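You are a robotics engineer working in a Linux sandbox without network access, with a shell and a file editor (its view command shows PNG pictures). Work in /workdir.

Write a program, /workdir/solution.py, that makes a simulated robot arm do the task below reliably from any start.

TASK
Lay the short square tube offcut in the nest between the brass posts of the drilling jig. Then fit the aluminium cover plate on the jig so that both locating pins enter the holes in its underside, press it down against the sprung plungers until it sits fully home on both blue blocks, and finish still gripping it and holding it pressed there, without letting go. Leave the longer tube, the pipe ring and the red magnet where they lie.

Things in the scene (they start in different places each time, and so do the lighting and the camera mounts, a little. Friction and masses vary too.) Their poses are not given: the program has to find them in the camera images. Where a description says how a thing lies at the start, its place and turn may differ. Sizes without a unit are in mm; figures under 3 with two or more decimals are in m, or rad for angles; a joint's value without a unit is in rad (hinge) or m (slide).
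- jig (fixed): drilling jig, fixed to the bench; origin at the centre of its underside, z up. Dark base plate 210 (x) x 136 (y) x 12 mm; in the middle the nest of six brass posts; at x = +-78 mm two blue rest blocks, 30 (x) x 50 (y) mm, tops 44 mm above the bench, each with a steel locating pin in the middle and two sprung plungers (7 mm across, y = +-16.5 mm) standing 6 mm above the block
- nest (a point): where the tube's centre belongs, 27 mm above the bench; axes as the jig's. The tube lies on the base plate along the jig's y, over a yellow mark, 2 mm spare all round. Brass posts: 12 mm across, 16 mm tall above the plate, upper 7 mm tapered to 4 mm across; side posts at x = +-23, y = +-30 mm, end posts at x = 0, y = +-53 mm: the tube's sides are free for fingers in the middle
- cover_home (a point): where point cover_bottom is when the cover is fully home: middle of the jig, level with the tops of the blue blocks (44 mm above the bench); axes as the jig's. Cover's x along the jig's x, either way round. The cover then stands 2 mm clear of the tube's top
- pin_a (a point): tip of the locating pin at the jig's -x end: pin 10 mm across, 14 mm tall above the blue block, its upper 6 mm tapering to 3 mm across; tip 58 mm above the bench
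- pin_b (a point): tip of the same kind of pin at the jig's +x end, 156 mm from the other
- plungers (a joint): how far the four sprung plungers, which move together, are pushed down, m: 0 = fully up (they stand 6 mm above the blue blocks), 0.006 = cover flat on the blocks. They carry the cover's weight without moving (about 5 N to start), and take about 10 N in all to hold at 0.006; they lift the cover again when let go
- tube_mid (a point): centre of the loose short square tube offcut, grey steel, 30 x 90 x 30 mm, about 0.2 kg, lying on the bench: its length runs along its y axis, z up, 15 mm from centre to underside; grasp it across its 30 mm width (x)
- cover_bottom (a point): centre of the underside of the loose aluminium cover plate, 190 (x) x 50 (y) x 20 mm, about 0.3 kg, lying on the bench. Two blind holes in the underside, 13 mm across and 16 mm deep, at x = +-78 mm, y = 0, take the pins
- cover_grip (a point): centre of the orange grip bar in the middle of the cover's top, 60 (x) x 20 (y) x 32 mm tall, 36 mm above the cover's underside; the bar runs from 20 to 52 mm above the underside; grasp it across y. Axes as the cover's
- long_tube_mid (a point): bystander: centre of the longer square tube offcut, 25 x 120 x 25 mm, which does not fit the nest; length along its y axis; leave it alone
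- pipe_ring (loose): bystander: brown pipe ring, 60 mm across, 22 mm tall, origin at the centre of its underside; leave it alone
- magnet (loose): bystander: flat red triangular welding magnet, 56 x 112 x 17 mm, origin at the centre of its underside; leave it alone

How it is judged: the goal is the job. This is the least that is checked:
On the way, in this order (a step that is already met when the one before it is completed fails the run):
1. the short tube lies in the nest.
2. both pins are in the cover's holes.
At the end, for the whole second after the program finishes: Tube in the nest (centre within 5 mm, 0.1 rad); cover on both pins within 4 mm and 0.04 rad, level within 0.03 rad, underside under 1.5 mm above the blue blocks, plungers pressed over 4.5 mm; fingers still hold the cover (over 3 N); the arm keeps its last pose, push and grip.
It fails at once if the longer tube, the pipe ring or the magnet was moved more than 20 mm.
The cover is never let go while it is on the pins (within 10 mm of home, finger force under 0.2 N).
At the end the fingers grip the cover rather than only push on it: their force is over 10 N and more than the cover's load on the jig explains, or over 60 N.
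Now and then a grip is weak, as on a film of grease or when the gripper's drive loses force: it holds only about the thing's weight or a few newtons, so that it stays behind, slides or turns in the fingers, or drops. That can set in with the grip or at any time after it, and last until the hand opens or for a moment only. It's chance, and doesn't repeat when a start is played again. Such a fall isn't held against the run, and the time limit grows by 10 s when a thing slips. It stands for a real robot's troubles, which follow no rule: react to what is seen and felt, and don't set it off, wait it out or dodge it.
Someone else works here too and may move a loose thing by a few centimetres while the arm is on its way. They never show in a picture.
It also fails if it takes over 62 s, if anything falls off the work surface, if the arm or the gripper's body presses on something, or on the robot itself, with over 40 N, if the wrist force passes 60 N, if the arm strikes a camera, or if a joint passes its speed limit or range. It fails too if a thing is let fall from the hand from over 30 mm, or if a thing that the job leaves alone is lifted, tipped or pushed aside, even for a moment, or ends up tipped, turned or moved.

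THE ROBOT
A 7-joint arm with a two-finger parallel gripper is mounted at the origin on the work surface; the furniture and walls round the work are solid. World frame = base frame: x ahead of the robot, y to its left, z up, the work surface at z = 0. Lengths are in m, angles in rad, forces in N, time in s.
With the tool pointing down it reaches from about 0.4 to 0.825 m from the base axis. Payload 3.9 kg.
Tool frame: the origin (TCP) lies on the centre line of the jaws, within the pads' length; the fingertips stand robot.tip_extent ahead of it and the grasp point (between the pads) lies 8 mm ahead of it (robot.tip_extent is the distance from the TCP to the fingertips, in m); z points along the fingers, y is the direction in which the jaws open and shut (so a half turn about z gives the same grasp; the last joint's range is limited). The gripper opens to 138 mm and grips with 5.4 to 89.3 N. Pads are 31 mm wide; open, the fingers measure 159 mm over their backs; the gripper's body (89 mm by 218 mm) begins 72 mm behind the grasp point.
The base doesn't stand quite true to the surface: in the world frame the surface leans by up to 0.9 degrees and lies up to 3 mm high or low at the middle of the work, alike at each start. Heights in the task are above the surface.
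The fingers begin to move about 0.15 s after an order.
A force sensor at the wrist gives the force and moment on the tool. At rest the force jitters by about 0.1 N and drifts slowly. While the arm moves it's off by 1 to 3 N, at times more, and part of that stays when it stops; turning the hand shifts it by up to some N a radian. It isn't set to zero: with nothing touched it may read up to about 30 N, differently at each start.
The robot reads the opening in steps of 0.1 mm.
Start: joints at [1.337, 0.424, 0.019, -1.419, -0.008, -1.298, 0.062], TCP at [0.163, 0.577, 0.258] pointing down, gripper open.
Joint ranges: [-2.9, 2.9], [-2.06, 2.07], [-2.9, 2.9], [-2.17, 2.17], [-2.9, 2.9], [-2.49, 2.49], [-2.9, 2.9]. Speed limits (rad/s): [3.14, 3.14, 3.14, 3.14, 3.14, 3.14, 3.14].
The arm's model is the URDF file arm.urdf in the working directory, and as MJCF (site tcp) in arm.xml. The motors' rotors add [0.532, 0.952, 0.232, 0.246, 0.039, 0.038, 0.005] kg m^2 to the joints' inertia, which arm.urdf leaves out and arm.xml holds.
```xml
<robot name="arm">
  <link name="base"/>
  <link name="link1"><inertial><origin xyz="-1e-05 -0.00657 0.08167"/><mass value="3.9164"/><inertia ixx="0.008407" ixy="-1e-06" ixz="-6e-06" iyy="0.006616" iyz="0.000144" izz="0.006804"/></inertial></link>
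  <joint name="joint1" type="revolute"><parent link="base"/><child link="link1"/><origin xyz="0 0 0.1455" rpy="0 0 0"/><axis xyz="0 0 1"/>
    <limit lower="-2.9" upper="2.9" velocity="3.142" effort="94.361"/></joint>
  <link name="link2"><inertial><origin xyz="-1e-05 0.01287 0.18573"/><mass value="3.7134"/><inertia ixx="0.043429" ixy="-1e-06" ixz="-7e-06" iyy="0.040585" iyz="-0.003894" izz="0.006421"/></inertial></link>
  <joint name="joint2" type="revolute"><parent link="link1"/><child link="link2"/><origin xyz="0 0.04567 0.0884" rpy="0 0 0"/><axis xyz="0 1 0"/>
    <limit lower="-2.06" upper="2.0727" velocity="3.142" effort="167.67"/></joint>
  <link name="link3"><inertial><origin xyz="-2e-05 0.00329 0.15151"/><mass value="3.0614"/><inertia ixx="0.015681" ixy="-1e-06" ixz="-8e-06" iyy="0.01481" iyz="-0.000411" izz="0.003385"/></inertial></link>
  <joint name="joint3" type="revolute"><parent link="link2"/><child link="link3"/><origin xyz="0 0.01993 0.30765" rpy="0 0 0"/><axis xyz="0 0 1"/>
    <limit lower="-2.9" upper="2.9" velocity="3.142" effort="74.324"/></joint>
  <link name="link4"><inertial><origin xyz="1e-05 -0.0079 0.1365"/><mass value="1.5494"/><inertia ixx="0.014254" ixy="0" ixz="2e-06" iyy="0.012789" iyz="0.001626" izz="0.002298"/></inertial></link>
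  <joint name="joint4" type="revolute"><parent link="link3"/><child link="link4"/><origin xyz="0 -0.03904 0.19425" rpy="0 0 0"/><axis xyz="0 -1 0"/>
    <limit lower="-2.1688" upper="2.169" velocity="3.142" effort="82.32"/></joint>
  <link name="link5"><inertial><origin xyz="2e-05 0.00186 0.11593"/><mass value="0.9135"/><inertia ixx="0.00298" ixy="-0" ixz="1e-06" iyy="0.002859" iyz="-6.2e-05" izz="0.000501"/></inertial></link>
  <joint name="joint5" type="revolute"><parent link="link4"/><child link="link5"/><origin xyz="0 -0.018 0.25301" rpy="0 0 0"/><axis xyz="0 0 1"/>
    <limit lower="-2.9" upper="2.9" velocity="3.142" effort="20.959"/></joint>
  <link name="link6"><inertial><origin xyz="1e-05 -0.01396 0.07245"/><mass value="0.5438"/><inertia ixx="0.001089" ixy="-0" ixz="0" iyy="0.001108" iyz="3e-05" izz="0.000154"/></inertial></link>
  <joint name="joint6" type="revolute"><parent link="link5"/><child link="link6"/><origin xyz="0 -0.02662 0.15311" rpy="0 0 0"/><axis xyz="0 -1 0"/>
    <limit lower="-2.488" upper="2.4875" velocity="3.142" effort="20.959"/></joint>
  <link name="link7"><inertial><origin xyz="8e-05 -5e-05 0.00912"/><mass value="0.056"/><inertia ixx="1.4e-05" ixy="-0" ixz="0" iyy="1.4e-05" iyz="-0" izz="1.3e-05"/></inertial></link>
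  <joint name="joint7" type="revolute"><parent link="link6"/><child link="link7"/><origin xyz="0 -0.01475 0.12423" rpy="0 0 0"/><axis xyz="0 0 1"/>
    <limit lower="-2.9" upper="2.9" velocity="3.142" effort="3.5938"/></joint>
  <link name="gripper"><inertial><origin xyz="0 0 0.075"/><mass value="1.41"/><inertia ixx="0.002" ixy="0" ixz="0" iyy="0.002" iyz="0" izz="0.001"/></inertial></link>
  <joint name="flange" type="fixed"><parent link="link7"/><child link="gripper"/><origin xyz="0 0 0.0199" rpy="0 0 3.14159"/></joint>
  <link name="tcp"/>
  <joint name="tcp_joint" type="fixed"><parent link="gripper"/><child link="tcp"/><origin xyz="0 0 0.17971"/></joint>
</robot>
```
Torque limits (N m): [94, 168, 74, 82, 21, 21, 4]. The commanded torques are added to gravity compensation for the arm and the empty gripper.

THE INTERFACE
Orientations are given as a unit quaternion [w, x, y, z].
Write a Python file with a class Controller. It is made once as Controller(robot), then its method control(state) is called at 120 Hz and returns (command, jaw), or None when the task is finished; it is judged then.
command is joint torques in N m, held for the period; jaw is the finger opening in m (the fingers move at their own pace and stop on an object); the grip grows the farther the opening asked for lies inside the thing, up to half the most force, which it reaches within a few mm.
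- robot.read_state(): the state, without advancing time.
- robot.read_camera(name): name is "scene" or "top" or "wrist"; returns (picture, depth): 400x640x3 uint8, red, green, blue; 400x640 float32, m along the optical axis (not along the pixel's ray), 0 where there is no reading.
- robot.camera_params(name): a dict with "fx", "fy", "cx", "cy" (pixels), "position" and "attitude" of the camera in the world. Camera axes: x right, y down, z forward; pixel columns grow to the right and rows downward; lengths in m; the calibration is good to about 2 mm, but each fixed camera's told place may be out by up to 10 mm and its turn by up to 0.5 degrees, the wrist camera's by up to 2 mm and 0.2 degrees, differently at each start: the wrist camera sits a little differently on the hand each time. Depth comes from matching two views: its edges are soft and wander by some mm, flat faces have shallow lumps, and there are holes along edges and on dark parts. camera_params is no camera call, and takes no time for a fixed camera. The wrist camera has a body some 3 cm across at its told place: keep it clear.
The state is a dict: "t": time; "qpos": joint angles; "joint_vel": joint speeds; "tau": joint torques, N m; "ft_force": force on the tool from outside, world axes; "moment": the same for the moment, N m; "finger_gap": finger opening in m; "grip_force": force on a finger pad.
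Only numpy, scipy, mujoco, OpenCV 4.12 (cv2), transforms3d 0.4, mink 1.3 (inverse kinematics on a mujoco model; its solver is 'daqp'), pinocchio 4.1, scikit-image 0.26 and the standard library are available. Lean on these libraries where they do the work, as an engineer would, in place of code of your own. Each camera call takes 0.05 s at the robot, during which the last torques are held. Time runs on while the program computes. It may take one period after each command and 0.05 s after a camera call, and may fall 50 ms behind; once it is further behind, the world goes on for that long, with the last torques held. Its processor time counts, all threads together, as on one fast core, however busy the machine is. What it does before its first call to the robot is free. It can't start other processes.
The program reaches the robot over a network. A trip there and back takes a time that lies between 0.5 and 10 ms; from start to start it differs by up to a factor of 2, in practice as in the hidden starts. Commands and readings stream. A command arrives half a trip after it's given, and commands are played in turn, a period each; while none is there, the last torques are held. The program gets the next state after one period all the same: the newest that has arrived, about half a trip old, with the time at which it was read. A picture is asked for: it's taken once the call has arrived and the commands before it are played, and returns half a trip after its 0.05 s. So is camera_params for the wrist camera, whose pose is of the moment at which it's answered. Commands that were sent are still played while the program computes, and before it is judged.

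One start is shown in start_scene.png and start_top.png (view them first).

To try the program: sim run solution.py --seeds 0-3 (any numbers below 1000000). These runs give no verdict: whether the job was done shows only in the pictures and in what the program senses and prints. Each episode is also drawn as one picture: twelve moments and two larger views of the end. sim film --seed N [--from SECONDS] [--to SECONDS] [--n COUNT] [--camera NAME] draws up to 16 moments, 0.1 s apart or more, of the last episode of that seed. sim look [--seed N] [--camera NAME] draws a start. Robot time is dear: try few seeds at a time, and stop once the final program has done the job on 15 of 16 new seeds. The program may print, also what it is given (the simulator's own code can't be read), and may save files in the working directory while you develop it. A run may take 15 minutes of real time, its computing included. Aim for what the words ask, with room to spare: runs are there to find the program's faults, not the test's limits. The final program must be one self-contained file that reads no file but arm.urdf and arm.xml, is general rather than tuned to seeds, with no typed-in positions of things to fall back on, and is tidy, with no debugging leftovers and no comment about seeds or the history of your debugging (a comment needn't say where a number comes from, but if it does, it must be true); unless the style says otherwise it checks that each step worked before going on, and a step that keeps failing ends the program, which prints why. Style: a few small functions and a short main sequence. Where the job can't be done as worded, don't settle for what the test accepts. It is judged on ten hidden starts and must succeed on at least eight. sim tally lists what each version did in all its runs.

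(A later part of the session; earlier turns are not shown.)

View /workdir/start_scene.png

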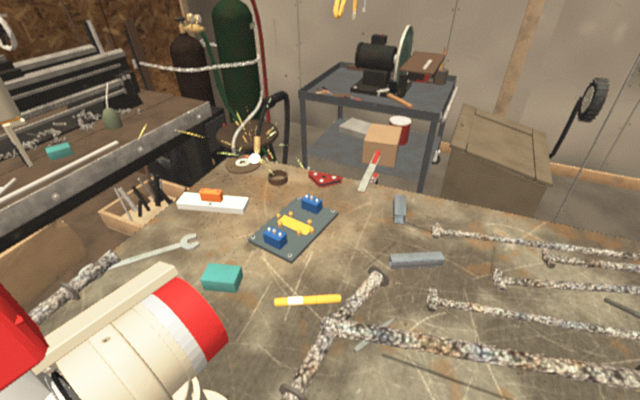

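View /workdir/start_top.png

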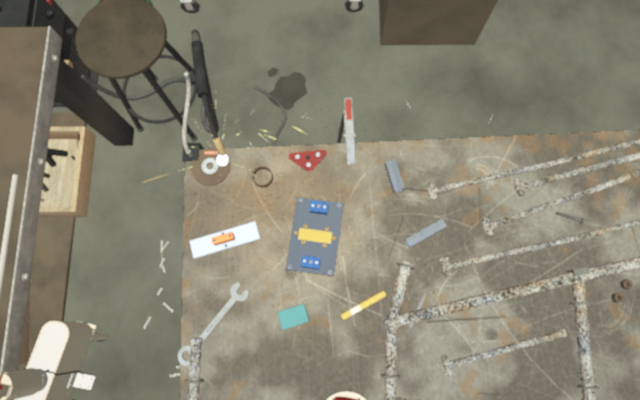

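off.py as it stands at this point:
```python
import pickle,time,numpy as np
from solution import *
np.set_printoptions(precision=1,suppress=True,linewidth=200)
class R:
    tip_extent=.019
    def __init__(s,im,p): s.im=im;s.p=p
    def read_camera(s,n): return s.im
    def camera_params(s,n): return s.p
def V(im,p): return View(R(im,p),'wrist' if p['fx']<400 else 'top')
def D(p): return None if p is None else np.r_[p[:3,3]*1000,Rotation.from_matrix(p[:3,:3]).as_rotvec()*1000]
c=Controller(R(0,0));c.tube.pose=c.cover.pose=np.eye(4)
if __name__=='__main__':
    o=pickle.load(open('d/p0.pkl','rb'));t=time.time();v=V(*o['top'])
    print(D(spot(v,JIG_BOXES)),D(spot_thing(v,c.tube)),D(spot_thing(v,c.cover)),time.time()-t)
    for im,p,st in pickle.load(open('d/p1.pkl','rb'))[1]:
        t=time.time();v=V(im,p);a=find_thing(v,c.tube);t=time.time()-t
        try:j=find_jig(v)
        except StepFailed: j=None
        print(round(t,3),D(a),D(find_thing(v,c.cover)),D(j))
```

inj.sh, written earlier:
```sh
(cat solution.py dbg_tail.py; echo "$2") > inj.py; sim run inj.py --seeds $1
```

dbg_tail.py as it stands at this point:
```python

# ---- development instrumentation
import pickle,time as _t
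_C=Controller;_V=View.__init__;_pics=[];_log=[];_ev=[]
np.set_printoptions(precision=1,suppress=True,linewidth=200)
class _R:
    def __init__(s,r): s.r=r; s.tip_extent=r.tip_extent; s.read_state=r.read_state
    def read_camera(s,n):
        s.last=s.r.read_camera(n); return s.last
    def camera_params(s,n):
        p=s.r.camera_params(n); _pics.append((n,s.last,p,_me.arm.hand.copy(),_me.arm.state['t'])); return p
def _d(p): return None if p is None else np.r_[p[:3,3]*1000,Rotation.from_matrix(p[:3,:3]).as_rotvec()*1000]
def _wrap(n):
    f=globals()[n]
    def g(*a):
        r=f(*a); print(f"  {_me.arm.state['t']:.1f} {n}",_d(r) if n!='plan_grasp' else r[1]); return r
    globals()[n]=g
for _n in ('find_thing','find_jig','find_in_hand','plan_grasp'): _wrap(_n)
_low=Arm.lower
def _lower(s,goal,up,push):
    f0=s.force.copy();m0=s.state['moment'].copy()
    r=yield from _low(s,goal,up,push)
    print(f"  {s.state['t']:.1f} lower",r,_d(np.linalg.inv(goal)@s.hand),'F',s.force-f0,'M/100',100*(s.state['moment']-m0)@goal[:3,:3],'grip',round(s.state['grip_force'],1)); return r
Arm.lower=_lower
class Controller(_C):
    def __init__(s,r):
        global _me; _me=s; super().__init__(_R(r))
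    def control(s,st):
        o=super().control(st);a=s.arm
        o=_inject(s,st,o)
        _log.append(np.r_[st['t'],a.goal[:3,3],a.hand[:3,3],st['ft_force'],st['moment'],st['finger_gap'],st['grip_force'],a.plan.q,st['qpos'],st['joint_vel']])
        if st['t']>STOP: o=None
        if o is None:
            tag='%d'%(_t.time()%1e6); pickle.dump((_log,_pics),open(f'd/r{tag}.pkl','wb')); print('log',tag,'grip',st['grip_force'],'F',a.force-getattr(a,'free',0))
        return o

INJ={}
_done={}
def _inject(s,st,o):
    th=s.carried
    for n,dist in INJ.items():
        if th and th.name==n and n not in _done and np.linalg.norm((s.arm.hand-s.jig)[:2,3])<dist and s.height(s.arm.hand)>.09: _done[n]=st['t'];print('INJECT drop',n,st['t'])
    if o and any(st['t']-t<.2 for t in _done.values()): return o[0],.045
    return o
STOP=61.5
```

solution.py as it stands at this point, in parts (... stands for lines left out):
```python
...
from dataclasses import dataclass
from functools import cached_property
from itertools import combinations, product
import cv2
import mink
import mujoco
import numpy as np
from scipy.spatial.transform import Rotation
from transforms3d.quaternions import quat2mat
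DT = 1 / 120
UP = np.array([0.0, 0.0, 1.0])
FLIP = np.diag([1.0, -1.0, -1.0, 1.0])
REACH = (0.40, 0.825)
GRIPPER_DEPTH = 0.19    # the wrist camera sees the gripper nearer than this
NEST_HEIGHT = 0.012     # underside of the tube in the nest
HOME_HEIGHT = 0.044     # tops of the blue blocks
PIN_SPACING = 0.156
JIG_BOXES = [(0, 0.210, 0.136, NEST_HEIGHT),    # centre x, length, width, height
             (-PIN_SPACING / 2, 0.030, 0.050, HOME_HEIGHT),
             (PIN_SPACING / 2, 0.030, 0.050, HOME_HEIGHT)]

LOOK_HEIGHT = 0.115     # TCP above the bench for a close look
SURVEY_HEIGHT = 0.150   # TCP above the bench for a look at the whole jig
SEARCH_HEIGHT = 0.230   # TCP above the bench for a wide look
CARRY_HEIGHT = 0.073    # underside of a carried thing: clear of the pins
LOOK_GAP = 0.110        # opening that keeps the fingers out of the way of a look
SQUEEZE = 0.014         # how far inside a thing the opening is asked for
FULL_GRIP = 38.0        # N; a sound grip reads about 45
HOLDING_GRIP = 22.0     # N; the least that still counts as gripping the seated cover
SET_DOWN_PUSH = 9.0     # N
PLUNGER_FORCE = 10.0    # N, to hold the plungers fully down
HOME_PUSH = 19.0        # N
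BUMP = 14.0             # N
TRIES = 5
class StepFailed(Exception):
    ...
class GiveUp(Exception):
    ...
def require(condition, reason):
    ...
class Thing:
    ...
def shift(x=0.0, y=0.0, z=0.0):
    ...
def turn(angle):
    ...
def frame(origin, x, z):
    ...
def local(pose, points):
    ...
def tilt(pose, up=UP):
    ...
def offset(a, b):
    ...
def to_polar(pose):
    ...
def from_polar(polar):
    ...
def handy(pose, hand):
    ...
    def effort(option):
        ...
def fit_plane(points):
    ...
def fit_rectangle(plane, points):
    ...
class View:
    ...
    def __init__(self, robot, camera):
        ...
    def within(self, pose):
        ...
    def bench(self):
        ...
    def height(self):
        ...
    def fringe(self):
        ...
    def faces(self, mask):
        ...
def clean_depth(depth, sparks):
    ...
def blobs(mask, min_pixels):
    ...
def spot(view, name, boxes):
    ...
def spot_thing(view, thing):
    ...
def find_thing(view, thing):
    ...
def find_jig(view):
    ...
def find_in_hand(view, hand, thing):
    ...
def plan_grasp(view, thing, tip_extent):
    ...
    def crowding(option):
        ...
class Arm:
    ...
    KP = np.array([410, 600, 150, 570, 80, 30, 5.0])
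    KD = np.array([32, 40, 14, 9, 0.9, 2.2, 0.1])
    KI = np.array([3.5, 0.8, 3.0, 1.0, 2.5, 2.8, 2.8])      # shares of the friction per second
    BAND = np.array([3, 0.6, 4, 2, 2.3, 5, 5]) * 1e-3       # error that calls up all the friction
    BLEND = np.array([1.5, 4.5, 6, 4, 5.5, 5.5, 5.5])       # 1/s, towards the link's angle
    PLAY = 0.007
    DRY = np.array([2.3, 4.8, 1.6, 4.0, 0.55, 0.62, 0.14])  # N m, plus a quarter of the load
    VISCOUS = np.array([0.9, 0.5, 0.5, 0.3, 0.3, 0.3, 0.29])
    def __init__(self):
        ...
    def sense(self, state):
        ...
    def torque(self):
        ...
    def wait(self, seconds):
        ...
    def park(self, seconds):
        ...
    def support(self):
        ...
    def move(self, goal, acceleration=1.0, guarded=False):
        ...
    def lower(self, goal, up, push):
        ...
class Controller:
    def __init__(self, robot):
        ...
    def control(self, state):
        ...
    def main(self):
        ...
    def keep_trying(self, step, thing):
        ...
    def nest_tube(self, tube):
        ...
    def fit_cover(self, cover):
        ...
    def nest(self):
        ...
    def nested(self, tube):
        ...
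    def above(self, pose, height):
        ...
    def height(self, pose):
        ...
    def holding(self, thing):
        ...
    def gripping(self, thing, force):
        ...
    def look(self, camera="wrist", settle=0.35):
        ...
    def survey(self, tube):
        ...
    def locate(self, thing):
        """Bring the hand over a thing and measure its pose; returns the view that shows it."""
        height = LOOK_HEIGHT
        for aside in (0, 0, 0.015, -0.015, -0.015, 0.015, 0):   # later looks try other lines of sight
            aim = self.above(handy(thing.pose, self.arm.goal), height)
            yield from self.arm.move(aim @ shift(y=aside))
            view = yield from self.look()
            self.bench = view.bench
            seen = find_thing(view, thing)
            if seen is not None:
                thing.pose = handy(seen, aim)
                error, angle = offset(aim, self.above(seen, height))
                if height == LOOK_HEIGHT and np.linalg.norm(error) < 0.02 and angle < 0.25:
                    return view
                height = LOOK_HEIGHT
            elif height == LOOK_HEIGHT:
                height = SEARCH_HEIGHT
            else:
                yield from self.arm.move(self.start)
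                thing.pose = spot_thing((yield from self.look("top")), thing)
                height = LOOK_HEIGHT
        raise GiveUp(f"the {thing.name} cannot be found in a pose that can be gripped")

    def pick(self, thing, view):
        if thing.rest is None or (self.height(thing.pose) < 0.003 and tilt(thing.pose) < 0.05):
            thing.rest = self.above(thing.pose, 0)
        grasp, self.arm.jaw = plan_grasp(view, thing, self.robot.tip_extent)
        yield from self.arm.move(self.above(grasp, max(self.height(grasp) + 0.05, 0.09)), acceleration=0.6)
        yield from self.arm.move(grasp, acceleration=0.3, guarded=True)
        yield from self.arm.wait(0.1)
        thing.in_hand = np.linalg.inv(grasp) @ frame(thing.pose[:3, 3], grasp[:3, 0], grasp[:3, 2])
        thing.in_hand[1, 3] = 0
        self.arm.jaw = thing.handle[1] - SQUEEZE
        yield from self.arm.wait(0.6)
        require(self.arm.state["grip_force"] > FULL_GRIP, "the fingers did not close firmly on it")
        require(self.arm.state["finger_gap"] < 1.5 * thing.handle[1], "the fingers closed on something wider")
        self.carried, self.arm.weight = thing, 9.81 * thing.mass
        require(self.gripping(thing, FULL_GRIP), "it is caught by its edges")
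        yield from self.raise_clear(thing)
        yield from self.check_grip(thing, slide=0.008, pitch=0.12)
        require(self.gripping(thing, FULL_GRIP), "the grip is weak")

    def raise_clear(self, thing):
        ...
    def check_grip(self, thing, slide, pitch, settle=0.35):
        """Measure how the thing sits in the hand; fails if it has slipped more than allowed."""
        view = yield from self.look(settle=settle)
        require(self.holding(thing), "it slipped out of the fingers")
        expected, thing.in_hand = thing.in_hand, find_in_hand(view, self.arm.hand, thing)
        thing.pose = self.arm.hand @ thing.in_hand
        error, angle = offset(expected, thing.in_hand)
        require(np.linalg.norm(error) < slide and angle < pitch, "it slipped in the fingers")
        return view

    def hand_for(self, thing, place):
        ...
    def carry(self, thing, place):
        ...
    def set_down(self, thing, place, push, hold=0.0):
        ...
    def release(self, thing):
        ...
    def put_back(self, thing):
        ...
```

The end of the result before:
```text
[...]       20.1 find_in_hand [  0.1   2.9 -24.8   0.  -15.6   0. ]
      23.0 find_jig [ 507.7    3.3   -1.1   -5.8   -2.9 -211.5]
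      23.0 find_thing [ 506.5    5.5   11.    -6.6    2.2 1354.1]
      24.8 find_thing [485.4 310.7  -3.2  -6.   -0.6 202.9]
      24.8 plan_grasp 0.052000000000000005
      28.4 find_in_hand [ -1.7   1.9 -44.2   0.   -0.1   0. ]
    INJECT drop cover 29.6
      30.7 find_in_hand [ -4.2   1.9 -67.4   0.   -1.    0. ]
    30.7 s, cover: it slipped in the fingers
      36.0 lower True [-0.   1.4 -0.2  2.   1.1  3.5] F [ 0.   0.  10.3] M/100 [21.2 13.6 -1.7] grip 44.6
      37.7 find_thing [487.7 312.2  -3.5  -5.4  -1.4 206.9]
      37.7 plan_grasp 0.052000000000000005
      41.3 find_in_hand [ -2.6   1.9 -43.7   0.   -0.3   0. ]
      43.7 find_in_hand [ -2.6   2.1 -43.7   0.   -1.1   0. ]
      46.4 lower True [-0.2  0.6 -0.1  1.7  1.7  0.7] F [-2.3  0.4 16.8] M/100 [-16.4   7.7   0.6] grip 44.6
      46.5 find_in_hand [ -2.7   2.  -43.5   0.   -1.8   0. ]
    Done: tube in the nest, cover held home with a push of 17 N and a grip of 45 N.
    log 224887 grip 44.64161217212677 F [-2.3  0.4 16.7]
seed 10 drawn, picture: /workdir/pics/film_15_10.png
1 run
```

```bash
cd /workdir; sed -i "s/st\['t'\]-t<.2 for/st['t']-t<.35 for/" dbg_tail.py
cat > a.txt <<'E'
_fj=find_jig;_n=[0]
def find_jig(v):
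    _n[0]+=1
    return _fj(v)@shift(.015 if _n[0]==1 else 0)
def _inject(s,st,o):
    if _n[0]==1 and not _done and s.carried and s.height(s.tube.pose)<.06: _done['t']=st['t'];print('INJECT',st['t'])
    if o and any(st['t']-t<.35 for t in _done.values()): return o[0],.045
    if s.carried is s.cover: return None
    return o
E
cat > b.txt <<'E'
_pg=plan_grasp;_n=[0]
def plan_grasp(*a):
    _n[0]+=1;g,w=_pg(*a)
    return g@shift(y=.03 if _n[0]==1 else 0),w
INJ={'cover':.06}
E
sh inj.sh 11 "$(cat a.txt)"; sh inj.sh 12 "$(cat b.txt)"
```

```text
seed 11: ran (29.95 s, 0.55 s of it while the program computed)
  peaks (forces smoothed over 0.04 s; joint_speed as a share of its limit): {'wrist_N': 16.31, 'joint_speed': 0.67}
  printed:
      3.8 find_thing [ 495.2 -163.8    0.8  -11.2   -0.8  215.3]
      3.8 plan_grasp 0.062
      7.6 find_in_hand [ -0.2   0.4 -24.9   0.   -1.4   0. ]
      9.6 find_in_hand [  0.1   0.2 -24.9   0.    0.1   0. ]
      9.6 find_jig [ 515.3   69.8   -1.1   -7.4   -5.3 -281.9]
    INJECT 10.6417
      11.4 lower True [ 2.2  9.5 25.7 19.3 11.3  3.1] F [-7.9  4.7 13.6] M/100 [247.1 -76.2  -4. ] grip 7.6
    11.5 s, tube: it slipped out of the fingers
      13.7 find_thing [ 516.2   67.8   10.9   -9.3    1.6 1290.8]
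      13.7 plan_grasp 0.062
      17.2 find_in_hand [  0.8   0.  -24.9   0.   -2.8   0. ]
      18.4 find_in_hand [  0.5   0.1 -24.9   0.   -2.1   0. ]
      18.4 find_jig [ 515.    70.5   -1.1   -7.5   10.8 2863.5]
      21.8 lower True [ 0.9 -0.4 -0.2 -0.1 -2.1  2.3] F [-1.2  0.2 11.8] M/100 [38.7 -1.1  0.5] grip 44.6
      21.9 find_in_hand [  0.7  -0.  -24.7   0.    0.6   0. ]
      24.9 find_jig [ 514.1   70.9   -1.3  -10.3   -1.7 -278.9]
      24.9 find_thing [ 513.7   72.7   10.8   -9.1    6.5 1293.9]
      26.5 find_thing [ 552.5  322.9   -2.7   -4.6    9.9 2058.1]
      26.5 plan_grasp 0.052000000000000005
    log 224935 grip 44.62246298789978 F [0. 0. 0.]
seed 11 drawn, picture: /workdir/pics/film_16_11.png
1 run
seed 12: ran (37.97 s, 0.61 s of it while the program computed)
  peaks (forces smoothed over 0.04 s; joint_speed as a share of its limit): {'wrist_N': 13.88, 'joint_speed': 0.68}
  printed:
      3.8 find_thing [ 553.3 -232.1    2.9   -8.7    4.1 1602.1]
      3.8 plan_grasp 0.062
    5.4 s, tube: the fingers bumped into something
      7.2 find_thing [ 555.7 -232.9    2.7   -7.8    4.2 1615. ]
      7.2 plan_grasp 0.062
      11.0 find_in_hand [ -0.    0.5 -24.7   0.   -0.1   0. ]
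      13.7 find_in_hand [ -0.4   0.5 -24.6   0.    1.    0. ]
      13.7 find_jig [ 465.5  111.1   -0.    -7.9   -3.1 -192.5]
      17.1 lower True [-0.7  0.1  0.2 -0.3  2.1  1.7] F [-0.8  1.  10.6] M/100 [-34.2  -3.2  -1.2] grip 44.6
      17.1 find_in_hand [  0.    0.4 -24.6   0.   -2.8   0. ]
      20.1 find_jig [ 466.   112.9   -0.1   -5.9   -2.3 -192.5]
      20.1 find_thing [ 466.2  112.5   12.    -6.3    2.8 1386. ]
      21.6 find_thing [ 473.4  314.3   -1.3   -3.9    8.4 2905.7]
      21.6 plan_grasp 0.052000000000000005
      25.2 find_in_hand [ -1.6   0.4 -43.7   0.   -1.1   0. ]
    INJECT drop cover 26.0667
    27.2 s, cover: it slipped out of the fingers
      29.0 find_thing None
      30.3 find_thing [ 466.8  112.9   50.    -3.9    8.6 2949.3]
      31.5 find_thing None
      32.8 find_thing [ 467.4  113.8   50.    -3.7    8.4 2957.1]
      34.1 find_thing None
      35.3 find_thing [ 466.5  113.1   49.7   -2.7    9.  2918.2]
      36.6 find_thing None
    Stopped: the cover cannot be found in a pose that can be gripped
    log 224984 grip 0.0 F [0.3 0.3 0. ]
seed 12 drawn, picture: /workdir/pics/film_17_12.png
1 run
```

```bash
cd /workdir; python - <<'E'
s=open('solution.py').read()
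def rep(a,b):
    global s
    assert s.count(a)==1,a
    s=s.replace(a,b)
a=s.index("        height = LOOK_HEIGHT\n        for aside");b=s.index('        raise GiveUp(f"the {thing.name} cannot')
s=s[:a]+'''        def viewpoint(wide):
            height = SEARCH_HEIGHT if wide else LOOK_HEIGHT + max(0.0, self.height(thing.pose))
            return self.above(handy(thing.pose, self.arm.goal), height)

        wide = False
        for aside in (0, 0, 0.015, -0.015, -0.015, 0.015, 0):   # later looks try other lines of sight
            aim = viewpoint(wide)
            yield from self.arm.move(aim @ shift(y=aside))
            view = yield from self.look()
            self.bench = view.bench
            seen = find_thing(view, thing)
            if seen is not None:
                thing.pose = handy(seen, aim)
                error, angle = offset(aim, viewpoint(wide=False))
                if np.linalg.norm(error) < 0.02 and angle < 0.25:
                    return view
            elif wide:
                yield from self.arm.move(self.start)
                thing.pose = spot_thing((yield from self.look("top")), thing)
            wide = seen is None and not wide
'''+s[b:]
rep("# TCP above the bench for a close look","# TCP above a thing's underside for a close look")
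open('solution.py','w').write(s)
E
cat > syn.py <<'E'
from off import *
pics=pickle.load(open('d/p1.pkl','rb'))[1];rng=np.random.default_rng(0)
for k in (3,4,5,2):
  (im,z),p,st=pics[k];v=V((im,z),p);jig=np.array(shift(.4878,.0105))@turn(-.286)
  r,cc=np.indices(z.shape);d=np.dstack([(cc-p['cx'])/p['fx'],(r-p['cy'])/p['fy'],r*0+1])@v.camera[:3,:3].T
  for roll in (.3,.6,.78,-.7):
    R_=np.eye(4);R_[:3,:3]=Rotation.from_euler('xy',[roll,.1]).as_matrix();B=jig@shift(.006,.02,.040)@turn(1.6)@R_
    o=local(B,v.camera[:3,3]);dd=d@B[:3,:3];hs=np.array([.045,.015,.015]);t1=(-hs-o)/dd;t2=(hs-o)/dd
    tn=np.minimum(t1,t2).max(2);tf=np.maximum(t1,t2).min(2);hit=(tn<tf)&((tn<z)|(z==0))
    zz=np.where(hit,tn+rng.normal(0,.0004,z.shape),cv2.medianBlur(z,3)).astype('f4');near=cv2.dilate(hit.astype('u1'),np.ones((5,5)))>0
    zz=np.where(near,cv2.GaussianBlur(zz,(5,5),1),z);w=V((im,zz),p);s=find_thing(w,c.tube)
    if s is None: print(k,roll,None,[np.array(fit_rectangle(a,w.points[b])[1:])*1000 for a,b in w.faces((w.height>.018)&near)]);continue
    c.tube.pose=s;g,op=plan_grasp(w,c.tube,.019);print(k,roll,local(B,(s@shift(z=.015))[:3,3])*1000,round(offset(B,s)[1],3),'grasp',(g[:3,3]-B[:3,3])*1000,round(op,3))
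E
python syn.py; sh inj.sh 12 "INJ={'cover':.09}"
```

```text
3 0.3 [ 0.4  0.1 -0. ] 0.001 grasp [0.5 1.3 9.9] 0.07
3 0.6 [ 0.4  0.  -0. ] 0.001 grasp [0.8 1.2 9.8] 0.074
3 0.78 [ 0.3 -0.3  0. ] 0.0 grasp [1.2 1.  9.4] 0.074
3 -0.7 [ 0.4  0.  -0.9] 0.0 grasp [1.6 0.9 8.9] 0.074
4 0.3 [-0.3 -0.  -0. ] 0.0 grasp [0.5 0.6 9.9] 0.07
4 0.6 [-0.4 -0.6  0. ] 0.002 grasp [1.2 0.3 9.5] 0.074
4 0.78 [-0.3 -0.  -0.8] 0.001 grasp [-1.1  0.9  9.1] 0.074
4 -0.7 [-0.4  0.8 -0. ] 0.0 grasp [-1.1  0.8  9.2] 0.074
5 0.3 [0.4 0.1 0. ] 0.003 grasp [0.5 1.3 9.9] 0.07
5 0.6 [ 0.4 -0.2 -0. ] 0.002 grasp [1.  1.2 9.6] 0.074
5 0.78 [ 0.2 -0.6  0. ] 0.002 grasp [1.4 0.8 9.2] 0.074
5 -0.7 [ 0.6  0.7 -0. ] 0.006 grasp [-0.8  1.7  9.2] 0.074
2 0.3 [ 0.3 -0.1 -0. ] 0.001 grasp [0.7 1.1 9.8] 0.07
2 0.6 [0.3 0.1 0. ] 0.001 grasp [0.8 1.1 9.8] 0.074
2 0.78 [ 0.3 -0.2 -0. ] 0.001 grasp [1.1 1.  9.5] 0.074
2 -0.7 [ 0.3 -0.  -0.4] 0.0 grasp [1.3 1.  9.3] 0.074
seed 12: ran (37.18 s, 0.54 s of it while the program computed)
  peaks (forces smoothed over 0.04 s; joint_speed as a share of its limit): {'wrist_N': 28.61, 'joint_speed': 0.67}
  printed:
      3.8 find_thing [ 553.  -232.4    2.7   -8.8    4.1 1592.6]
      3.8 plan_grasp 0.062
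      7.5 find_in_hand [  0.6   0.7 -30.9   0.  -11.2   0. ]
      10.2 find_in_hand [  0.7   0.4 -30.8   0.   -9.7   0. ]
      10.2 find_jig [ 465.5  110.9   -0.1   -7.7   -3.1 -194.6]
      13.7 lower True [-0.4 -0.3  0.1 -0.   0.9  1. ] F [-1.5 -0.4 12.3] M/100 [-50.1 -17.    0.1] grip 44.7
      13.8 find_in_hand [  0.7   0.8 -30.7   0.   -7.6   0. ]
      16.7 find_jig [ 465.9  112.7   -0.2   -5.9   -1.9 -189.6]
      16.7 find_thing [ 465.9  112.4   11.9   -5.9    3.1 1380.7]
      18.3 find_thing [ 473.3  314.    -1.4   -3.1    8.7 2923.2]
      18.3 plan_grasp 0.052000000000000005
      21.9 find_in_hand [ -1.6   0.6 -43.8   0.   -3.3   0. ]
    INJECT drop cover 22.6667
    23.9 s, cover: it slipped out of the fingers
      26.1 find_thing [ 489.6  227.6   -0.8   -3.3    8.2 2770.5]
      27.4 find_thing [ 489.6  228.    -0.7   -4.5    7.9 2770.2]
      27.4 plan_grasp 0.052000000000000005
      31.0 find_in_hand [ -0.1   0.4 -43.8   0.   -2.7   0. ]
      32.6 find_in_hand [ -0.5   0.6 -43.7   0.   -3.4   0. ]
      35.6 lower True [-0.   1.   0.1  1.7 -1.1  0.1] F [-0.8  1.  18. ] M/100 [-13.6  31.1  -9.9] grip 44.7
      35.7 find_in_hand [ -0.1   0.6 -43.6   0.   -2.9   0. ]
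    Done: tube in the nest, cover held home with a push of 18 N and a grip of 45 N.
    log 225057 grip 44.65854227542877 F [-0.6  0.9 17.9]
seed 12 drawn, picture: /workdir/pics/film_18_12.png
1 run
```

```bash
cd /workdir; python - <<'E'
s=open('solution.py').read()
def rep(a,b):
    global s
    assert s.count(a)==1,a
    s=s.replace(a,b)
rep('''        require(np.linalg.norm(error) < slide and angle < pitch, "it slipped in the fingers")''','''        require((abs(error) < (2 * slide, 2 * slide, slide)).all() and angle < pitch, "it slipped in the fingers")''')
rep("slide=0.008, pitch=0.12","slide=0.004, pitch=0.12")
open('solution.py','w').write(s)
E
sh inj.sh 12 "INJ={'cover':.073}"; sed -n 1,400p solution.py
```

```text
seed 12: ran (35.16 s, 0.54 s of it while the program computed)
  peaks (forces smoothed over 0.04 s; joint_speed as a share of its limit): {'wrist_N': 28.75, 'joint_speed': 0.67}
  printed:
      3.8 find_thing [ 553.  -232.4    2.7   -8.8    4.1 1592.6]
      3.8 plan_grasp 0.062
      7.6 find_in_hand [  0.3   0.  -24.8   0.   -0.1   0. ]
      10.2 find_in_hand [  0.4   0.2 -24.7   0.   -2.7   0. ]
      10.2 find_jig [ 465.5  111.    -0.    -8.    -3.1 -192.6]
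      13.6 lower True [-0.5 -0.1  0.1  0.3  1.1 -2.9] F [-0.9 -0.6  9.2] M/100 [-22.9 -40.6  -3.2] grip 44.6
      13.7 find_in_hand [  0.5   0.2 -24.8   0.   -7.7   0. ]
      16.6 find_jig [ 465.9  112.5   -0.2   -6.    -2.  -187.8]
      16.6 find_thing [ 466.   112.5   11.9   -6.1    3.  1372.6]
      18.2 find_thing [ 473.3  314.5   -1.3   -3.4    7.9 2901.4]
      18.2 plan_grasp 0.052000000000000005
      21.8 find_in_hand [ -1.1   0.6 -44.    0.   -3.    0. ]
    INJECT drop cover 22.575
    23.8 s, cover: it slipped out of the fingers
      25.9 find_thing [ 465.1  112.6   50.    -3.     8.6 2956.1]
      26.7 find_thing [ 466.3  112.4   50.3   -3.8    8.7 2946.4]
      26.7 plan_grasp 0.052000000000000005
      29.8 find_in_hand [ -1.6   0.6 -44.2   0.   -0.2   0. ]
      30.7 find_in_hand [ -1.6   0.7 -44.3   0.   -1.    0. ]
      33.6 lower True [-0.6  1.4  0.1  0.9  0.1 -0.5] F [-1.7 -0.  17.9] M/100 [-24.   16.8 -12.5] grip 44.7
      33.7 find_in_hand [ -1.1   0.6 -44.1   0.   -1.2   0. ]
    Done: tube in the nest, cover held home with a push of 18 N and a grip of 45 N.
    log 225121 grip 44.660781025886536 F [-1.5 -0.  17.9]
seed 12 drawn, picture: /workdir/pics/film_19_12.png
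1 run
"""Lay the short tube in the jig's nest, then fit the cover and hold it pressed home.

Poses are 4x4 matrices in the world. A thing's frame is at the centre of its underside,
x along its length, z up. The "hand" frame is the tool frame turned over, so z is up too.
Whatever takes robot time is a generator that yields once per control period.
"""
from dataclasses import dataclass
from functools import cached_property
from itertools import combinations, product

import cv2
import mink
import mujoco
import numpy as np
from scipy.spatial.transform import Rotation
from transforms3d.quaternions import quat2mat

DT = 1 / 120
UP = np.array([0.0, 0.0, 1.0])
FLIP = np.diag([1.0, -1.0, -1.0, 1.0])
REACH = (0.40, 0.825)
GRIPPER_DEPTH = 0.19    # the wrist camera sees the gripper nearer than this

NEST_HEIGHT = 0.012     # underside of the tube in the nest
HOME_HEIGHT = 0.044     # tops of the blue blocks
PIN_SPACING = 0.156
JIG_BOXES = [(0, 0.210, 0.136, NEST_HEIGHT),    # centre x, length, width, height
             (-PIN_SPACING / 2, 0.030, 0.050, HOME_HEIGHT),
             (PIN_SPACING / 2, 0.030, 0.050, HOME_HEIGHT)]

LOOK_HEIGHT = 0.115     # TCP above a thing's underside for a close look
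SURVEY_HEIGHT = 0.150   # TCP above the bench for a look at the whole jig
SEARCH_HEIGHT = 0.230   # TCP above the bench for a wide look
CARRY_HEIGHT = 0.073    # underside of a carried thing: clear of the pins
LOOK_GAP = 0.110        # opening that keeps the fingers out of the way of a look
SQUEEZE = 0.014         # how far inside a thing the opening is asked for
FULL_GRIP = 38.0        # N; a sound grip reads about 45
HOLDING_GRIP = 22.0     # N; the least that still counts as gripping the seated cover
SET_DOWN_PUSH = 9.0     # N
PLUNGER_FORCE = 10.0    # N, to hold the plungers fully down
HOME_PUSH = 19.0        # N
BUMP = 14.0             # N
TRIES = 5


class StepFailed(Exception):
    """A check showed that a step did not work."""


class GiveUp(Exception):
    """Another try would not help."""


def require(condition, reason):
    if not condition:
        raise StepFailed(reason)


@dataclass
class Thing:
    name: str
    body: tuple                 # length, width, height
    handle: tuple               # length, width and top of the part that is gripped
    tip_height: float           # fingertips above the underside when gripped
    mass: float
    pose: np.ndarray = None     # where it was last known to be
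    rest: np.ndarray = None     # where it last lay flat on the bench
    in_hand: np.ndarray = None  # its pose in the hand frame


# ---------------------------------------------------------------- geometry

def shift(x=0.0, y=0.0, z=0.0):
    pose = np.eye(4)
    pose[:3, 3] = x, y, z
    return pose


def turn(angle):
    pose = np.eye(4)
    pose[:3, :3] = Rotation.from_rotvec(angle * UP).as_matrix()
    return pose


def frame(origin, x, z):
    """Pose with the given z axis, and its x axis as near as possible to x."""
    z = z / np.linalg.norm(z)
    y = np.cross(z, x)
    y /= np.linalg.norm(y)
    pose = shift(*origin)
    pose[:3, :3] = np.column_stack([np.cross(y, z), y, z])
    return pose


def local(pose, points):
    return (points - pose[:3, 3]) @ pose[:3, :3]


def tilt(pose, up=UP):
    return np.arccos(min(1.0, pose[:3, 2] @ up))


def offset(a, b):
    """Position of b in a's frame, and the angle between their long axes."""
    return local(a, b[:3, 3]), np.arccos(min(1.0, abs(a[:3, 0] @ b[:3, 0])))


def to_polar(pose):
    """Radius, bearing, height, and rotation vector relative to the bearing."""
    x, y, z = pose[:3, 3]
    bearing = np.arctan2(y, x)
    spin = Rotation.from_matrix((turn(-bearing) @ pose)[:3, :3]).as_rotvec()
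    return np.r_[np.hypot(x, y), bearing, z, spin]


def from_polar(polar):
    pose = shift(polar[0], 0, polar[2])
    pose[:3, :3] = Rotation.from_rotvec(polar[3:]).as_matrix()
    return turn(polar[1]) @ pose


def handy(pose, hand):
    """Pose or its half turn: near the hand's present turn, and well within the wrist's range."""
    def effort(option):
        spin = to_polar(option)[5]
        return abs(spin - to_polar(hand)[5]) + 10 * max(0.0, abs(spin) - 2.0)
    return min(pose, pose @ turn(np.pi), key=effort)


def fit_plane(points):
    """Frame at the points' centroid whose z axis is their plane's upward normal."""
    normal = np.linalg.eigh(np.cov(points.T))[1][:, 0]
    return frame(points.mean(0), np.array([1.0, 0, 0]), normal * np.sign(normal[2]))


def fit_rectangle(plane, points):
    """Pose (x along the long side), length and width of the rectangle round points in a plane."""
    flat = (local(plane, points)[:, :2] * 1000).astype(np.float32)
    centre, size, angle = cv2.minAreaRect(flat)
    angle = np.radians(angle) + (np.pi / 2 if size[1] > size[0] else 0)
    pose = plane @ shift(*np.divide(centre, 1000)) @ turn(angle)
    return pose, max(size) / 1000, min(size) / 1000


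# ---------------------------------------------------------------- perception

class View:
    """A colour picture with a world point for each pixel (NaN where there is no depth)."""

    def __init__(self, robot, camera):
        picture, depth = robot.read_camera(camera)
        self.params = p = robot.camera_params(camera)
        self.camera = shift(*p["position"])
        self.camera[:3, :3] = quat2mat(p["attitude"])
        self.hue, self.saturation, _ = cv2.split(cv2.cvtColor(picture, cv2.COLOR_RGB2HSV))
        self.depth = depth = clean_depth(depth, sparks=camera == "wrist")
        row, col = np.indices(depth.shape, dtype=np.float32)
        seen = np.dstack([(col - p["cx"]) / p["fx"] * depth, (row - p["cy"]) / p["fy"] * depth, depth])
        self.points = cv2.transform(seen.astype(np.float32), self.camera[:3])

    def within(self, pose):
        """The points as an image of coordinates in another frame."""
        return cv2.transform(self.points, np.linalg.inv(pose)[:3])

    @cached_property
    def bench(self):
        points = self.points[::5, ::5].reshape(-1, 3).astype(float)
        points = points[abs(points[:, 2]) < 0.035]
        require(len(points) > 300, "the bench is not in view")
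        plane = shift(z=np.median(points[:, 2]))
        for band in (0.008, 0.005, 0.003, 0.002, 0.002):
            plane = fit_plane(points[abs(local(plane, points)[:, 2]) < band])
        return plane

    @cached_property
    def height(self):
        return self.within(self.bench)[..., 2]

    @cached_property
    def fringe(self):
        """Pixels next to the picture's edge or to the gripper, where a thing may be cut off."""
        hidden = np.pad(self.depth[1:-1, 1:-1] < GRIPPER_DEPTH, 1, constant_values=True)
        return cv2.dilate(hidden.astype(np.uint8), np.ones((9, 9), np.uint8)) > 0

    def faces(self, mask):
        """Plane and pixels of each flat, upward face within the mask."""
        smooth = cv2.GaussianBlur(self.points, (5, 5), 1.2)
        normal = np.cross(cv2.Sobel(smooth, -1, 0, 1), cv2.Sobel(smooth, -1, 1, 0))
        normal /= np.linalg.norm(normal, axis=2, keepdims=True) + 1e-12
        for core in blobs(mask & (normal[..., 2] > 0.6), 250):
            sample = normal[core][::core.sum() // 200]
            commonest = sample[(sample @ sample.T > 0.97).sum(axis=0).argmax()]
            points = self.points[core][normal[core] @ commonest > 0.95].astype(float)
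            if len(points) < 100:
                continue
            plane = fit_plane(points)
            for _ in range(2):
                error = abs(local(plane, points)[:, 2])
                plane = fit_plane(points[error <= np.percentile(error, 75)])
            grown = cv2.dilate(core.astype(np.uint8), np.ones((11, 11), np.uint8)) > 0
            for face in blobs(grown & mask & (abs(self.within(plane)[..., 2]) < 0.003), 250):
                yield plane, face


def clean_depth(depth, sparks):
    """Fill small holes, and see past the thin streaks of sparks in front of the work."""
    depth = np.where(depth > 0, depth, cv2.medianBlur(depth, 5))
    if sparks:
        disc = cv2.getStructuringElement(cv2.MORPH_ELLIPSE, (9, 9))
        behind = cv2.morphologyEx(depth, cv2.MORPH_CLOSE, disc)
        streak = (behind - depth > 0.035).astype(np.uint8)
        depth = np.where(cv2.dilate(streak, np.ones((3, 3), np.uint8)), behind, depth)
    return np.where(depth > 0, depth, np.nan)


def blobs(mask, min_pixels):
    mask = cv2.morphologyEx(mask.astype(np.uint8), cv2.MORPH_OPEN, np.ones((3, 3), np.uint8))
    count, labels, stats, _ = cv2.connectedComponentsWithStats(mask, connectivity=4)
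    return [labels == i for i in range(1, count) if stats[i, cv2.CC_STAT_AREA] >= min_pixels]


def spot(view, name, boxes):
    """Rough pose of a shape made of boxes: its best match in an overhead height map."""
    cell, margin = 0.004, 0.014
    x, y = np.meshgrid(np.arange(0, REACH[1] + 0.1, cell), np.arange(-REACH[1], REACH[1], cell))
    seen = local(view.camera, np.dstack([x, y, np.full_like(x, 0.02)]))
    p = view.params
    pixel = (seen[..., :2] / seen[..., 2:] * (p["fx"], p["fy"]) + (p["cx"], p["cy"])).astype(np.float32)
    height = cv2.medianBlur(np.clip(np.nan_to_num(view.height), 0, 0.07), 3)
    height = cv2.remap(height, pixel, None, cv2.INTER_LINEAR)
    unreachable = (np.hypot(x, y) < REACH[0]) | (np.hypot(x, y) > REACH[1])
    _, length, width, _ = boxes[0]
    half = int((np.hypot(length, width) / 2 + margin) / cell)
    dy, dx = np.mgrid[-half:half + 1, -half:half + 1] * cell
    matches = []
    for yaw in np.arange(0, np.pi, np.pi / 18):
        u, v = dx * np.cos(yaw) + dy * np.sin(yaw), dy * np.cos(yaw) - dx * np.sin(yaw)
        shape = np.max([h * ((abs(u - c) < l / 2) & (abs(v) < w / 2)) for c, l, w, h in boxes], axis=0)
        shape = cv2.GaussianBlur(shape, (3, 3), 0)
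        window = 1.0 * ((abs(u) < length / 2 + margin) & (abs(v) < width / 2 + margin))
        error = cv2.filter2D(height ** 2, -1, window) - 2 * cv2.filter2D(height, -1, shape)
        error = 1 + error / (shape ** 2).sum() + unreachable
        best = np.argmin(error)
        matches.append((error.flat[best], x.flat[best], y.flat[best], yaw))
    error, x, y, yaw = min(matches)
    require(error < 0.4, f"the top camera does not show the {name} within reach")
    return shift(x, y) @ turn(yaw)


def spot_thing(view, thing):
    return spot(view, thing.name, [(0, *thing.body), (0, *thing.handle)])


def find_thing(view, thing):
    """Pose of a thing from the top face of its handle, or None."""
    length, width, top = thing.handle
    found = []
    for plane, pixels in view.faces((view.height > 0.6 * top) & (view.height < top + 0.06)):
        face, seen_length, seen_width = fit_rectangle(plane, view.points[pixels])
        raised = local(view.bench, face[:3, 3])[2] - top
        if (abs(seen_length - length) < 0.007 and abs(seen_width - width) < 0.004
                and raised > -0.0025 and not (pixels & view.fringe).any()):
            if raised < 0.0025 or tilt(face, view.bench[:3, 2]) < 0.06:
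                face = frame(face[:3, 3], face[:3, 0], view.bench[:3, 2])
            found.append(face @ shift(z=-top))
    return min(found, key=lambda pose: np.linalg.norm(offset(thing.pose, pose)[0]), default=None)


def find_jig(view):
    """Pose of the jig from the tops of its two blue blocks."""
    blue = (view.hue > 98) & (view.hue < 125) & (view.saturation > 90)
    centres = []
    for top in blobs(blue & (abs(view.height - HOME_HEIGHT) < 0.004), 250):
        points = view.points[top].astype(float)
        block, length, width = fit_rectangle(view.bench, points)
        if abs(length - 0.050) < 0.004 and abs(width - 0.030) < 0.004:
            centres.append((block @ shift(z=np.median(view.height[top]) - HOME_HEIGHT))[:3, 3])
    for a, b in combinations(centres, 2):
        if abs(np.linalg.norm(a - b) - PIN_SPACING) < 0.004:
            return frame((a + b) / 2, a - b, view.bench[:3, 2])
    raise StepFailed("the jig's blue blocks are not in view")


def find_in_hand(view, hand, thing):
    """Pose in the hand frame of the held thing, from the end that sticks out of the fingers.

    The pads keep it square, so it can only have shifted, or pitched about the jaw axis.
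    """
    length, width, top = thing.body
    x, y, z = cv2.split(view.within(hand))
    ahead = (x > 0.019) & (x < length) & (abs(y) < width / 2 + 0.008) & (z > -0.07) & (z < 0.04)
    found = []
    for plane, _ in view.faces(ahead):
        pixels = np.any(blobs(ahead & (abs(view.within(plane)[..., 2]) < 0.003), 100), axis=0)
        normal = plane[:3, 2] @ hand[:3, :3]
        pitched = frame(np.zeros(3), np.array([1.0, 0, 0]), normal * (1, 0, 1))
        points = local(hand @ pitched, view.points[pixels])
        low, middle, high = np.percentile(points, [0.2, 50, 99.8], axis=0)
        if abs(high[1] - low[1] - width) < 0.005:
            found.append(pitched @ shift(high[0] - length / 2, (low[1] + high[1]) / 2, middle[2] - top))
    require(found, f"the {thing.name} is not seen in the fingers")
    return max(found, key=lambda pose: pose[2, 3])


def plan_grasp(view, thing, tip_extent):
    """Hand pose and opening that leave the fingers free room on both sides of the thing."""
    along, up = thing.pose[:3, 0], view.bench[:3, 2]
    middle = frame((thing.pose @ shift(z=thing.tip_height + 0.01))[:3, 3], along, up - along * (along @ up))
    points = view.within(middle).reshape(-1, 3)
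    x, y, z = points[(abs(points) < (0.06, 0.06, 0.04)).all(axis=1)].T
    roll = tilt(thing.pose, middle[:3, 2])
    width = thing.handle[1] * (np.cos(roll) + np.sin(roll))

    def crowding(option):
        rise, slide, spare = option
        side = abs(y) - width / 2 - spare
        hit = (abs(x - slide) < 0.018) & (side > -0.002) & (side < 0.016) & (z > rise - 0.012)
        return hit.sum() // 30
    rise, slide, spare = min(product((0, 0.008), (0, -0.012, 0.012), (0.016, 0.011, 0.007)), key=crowding)
    return middle @ shift(slide, 0, rise - 0.01 + tip_extent), width + 2 * spare


# ---------------------------------------------------------------- arm

class Arm:
    """Joint servo that follows hand poses, for joints with much friction and some play.

    The speed reading is the motor's and the angle reading is the link's. The stiff loop is
    closed on the integrated speed, which is drawn slowly towards the link's angle.
    """
    KP = np.array([410, 600, 150, 570, 80, 30, 5.0])
    KD = np.array([32, 40, 14, 9, 0.9, 2.2, 0.1])
    KI = np.array([3.5, 0.8, 3.0, 1.0, 2.5, 2.8, 2.8])      # shares of the friction per second
    BAND = np.array([3, 0.6, 4, 2, 2.3, 5, 5]) * 1e-3       # error that calls up all the friction
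    BLEND = np.array([1.5, 4.5, 6, 4, 5.5, 5.5, 5.5])       # 1/s, towards the link's angle
    PLAY = 0.007
    DRY = np.array([2.3, 4.8, 1.6, 4.0, 0.55, 0.62, 0.14])  # N m, plus a quarter of the load
    VISCOUS = np.array([0.9, 0.5, 0.5, 0.3, 0.3, 0.3, 0.29])

    def __init__(self):
        self.model = mujoco.MjModel.from_xml_path("arm.xml")
        self.data = mujoco.MjData(self.model)
        self.plan = mink.Configuration(self.model)
        self.reach = mink.FrameTask("tcp", "site", position_cost=1.0, orientation_cost=0.3)
        self.elbow = mink.PostureTask(self.model, cost=[0, 0, 1, 0, 0, 0, 0])
        self.limits = [mink.ConfigurationLimit(self.model, min_distance_from_limits=0.04),
                       mink.VelocityLimit(self.model, {f"joint{i}": 2.4 for i in range(1, 8)})]
        self.state = self.hand = self.goal = self.motor = self.force = self.free = None
        self.jaw = LOOK_GAP
        self.weight = 0.0   # N, of the carried thing
        self.push = 0.0     # N, downwards on the work
        self.parked = False
        self.speed, self.integral = np.zeros(7), np.zeros(7)

    def sense(self, state):
        q = np.asarray(state["qpos"])
        if self.state is None:
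            self.plan.update(q)
            self.elbow.set_target(q)
            self.motor, self.force = q.copy(), np.array(state["ft_force"])
            self.goal = self.plan.get_transform_frame_to_world("tcp", "site").as_matrix() @ FLIP
        self.state = state
        self.motor += state["joint_vel"] * DT
        self.motor = q + np.clip((self.motor - q) * (1 - self.BLEND * DT), -self.PLAY, self.PLAY)
        self.force += 0.25 * (state["ft_force"] - self.force)
        self.data.qpos[:], self.data.qvel[:] = q, 0
        mujoco.mj_forward(self.model, self.data)
        self.hand = shift(*self.data.site("tcp").xpos)
        self.hand[:3, :3] = self.data.site("tcp").xmat.reshape(3, 3) @ FLIP[:3, :3]

    def torque(self):
        jacobian = np.zeros((3, 7))
        mujoco.mj_jacSite(self.model, self.data, jacobian, None, self.model.site("tcp").id)
        load = jacobian[2] * (self.weight - self.push)
        if self.parked:
            return load
        self.reach.set_target(mink.SE3.from_matrix(self.goal @ FLIP))
        speed = mink.solve_ik(self.plan, [self.reach, self.elbow], DT, "daqp", 1e-6, limits=self.limits)
        self.plan.integrate_inplace(speed, DT)
        inertial = np.zeros(7)
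        mujoco.mj_mulM(self.model, self.data, inertial, np.clip((speed - self.speed) / DT, -8, 8))
        self.speed = speed
        error = self.plan.q - 0.01 * speed - self.motor
        friction = self.DRY + 0.25 * abs(self.data.qfrc_bias)
        self.integral += DT * (self.KI * np.clip(error / self.BAND, -1, 1) - 0.9 * self.integral)
        self.integral = np.clip(self.integral, -0.4, 0.4)
        share = 0.9 * np.clip((error + 0.15 * speed) / self.BAND, -1, 1) + self.integral
        return (load + inertial + self.VISCOUS * speed + share * friction
                + self.KP * error + self.KD * (speed - self.state["joint_vel"]))

    def wait(self, seconds):
        for _ in range(round(seconds / DT)):
            yield

    def park(self, seconds):
        """Give only the static load's torques, which are safe to leave on: friction does the rest."""
        self.parked = True
        yield from self.wait(seconds)
        self.parked = False
```

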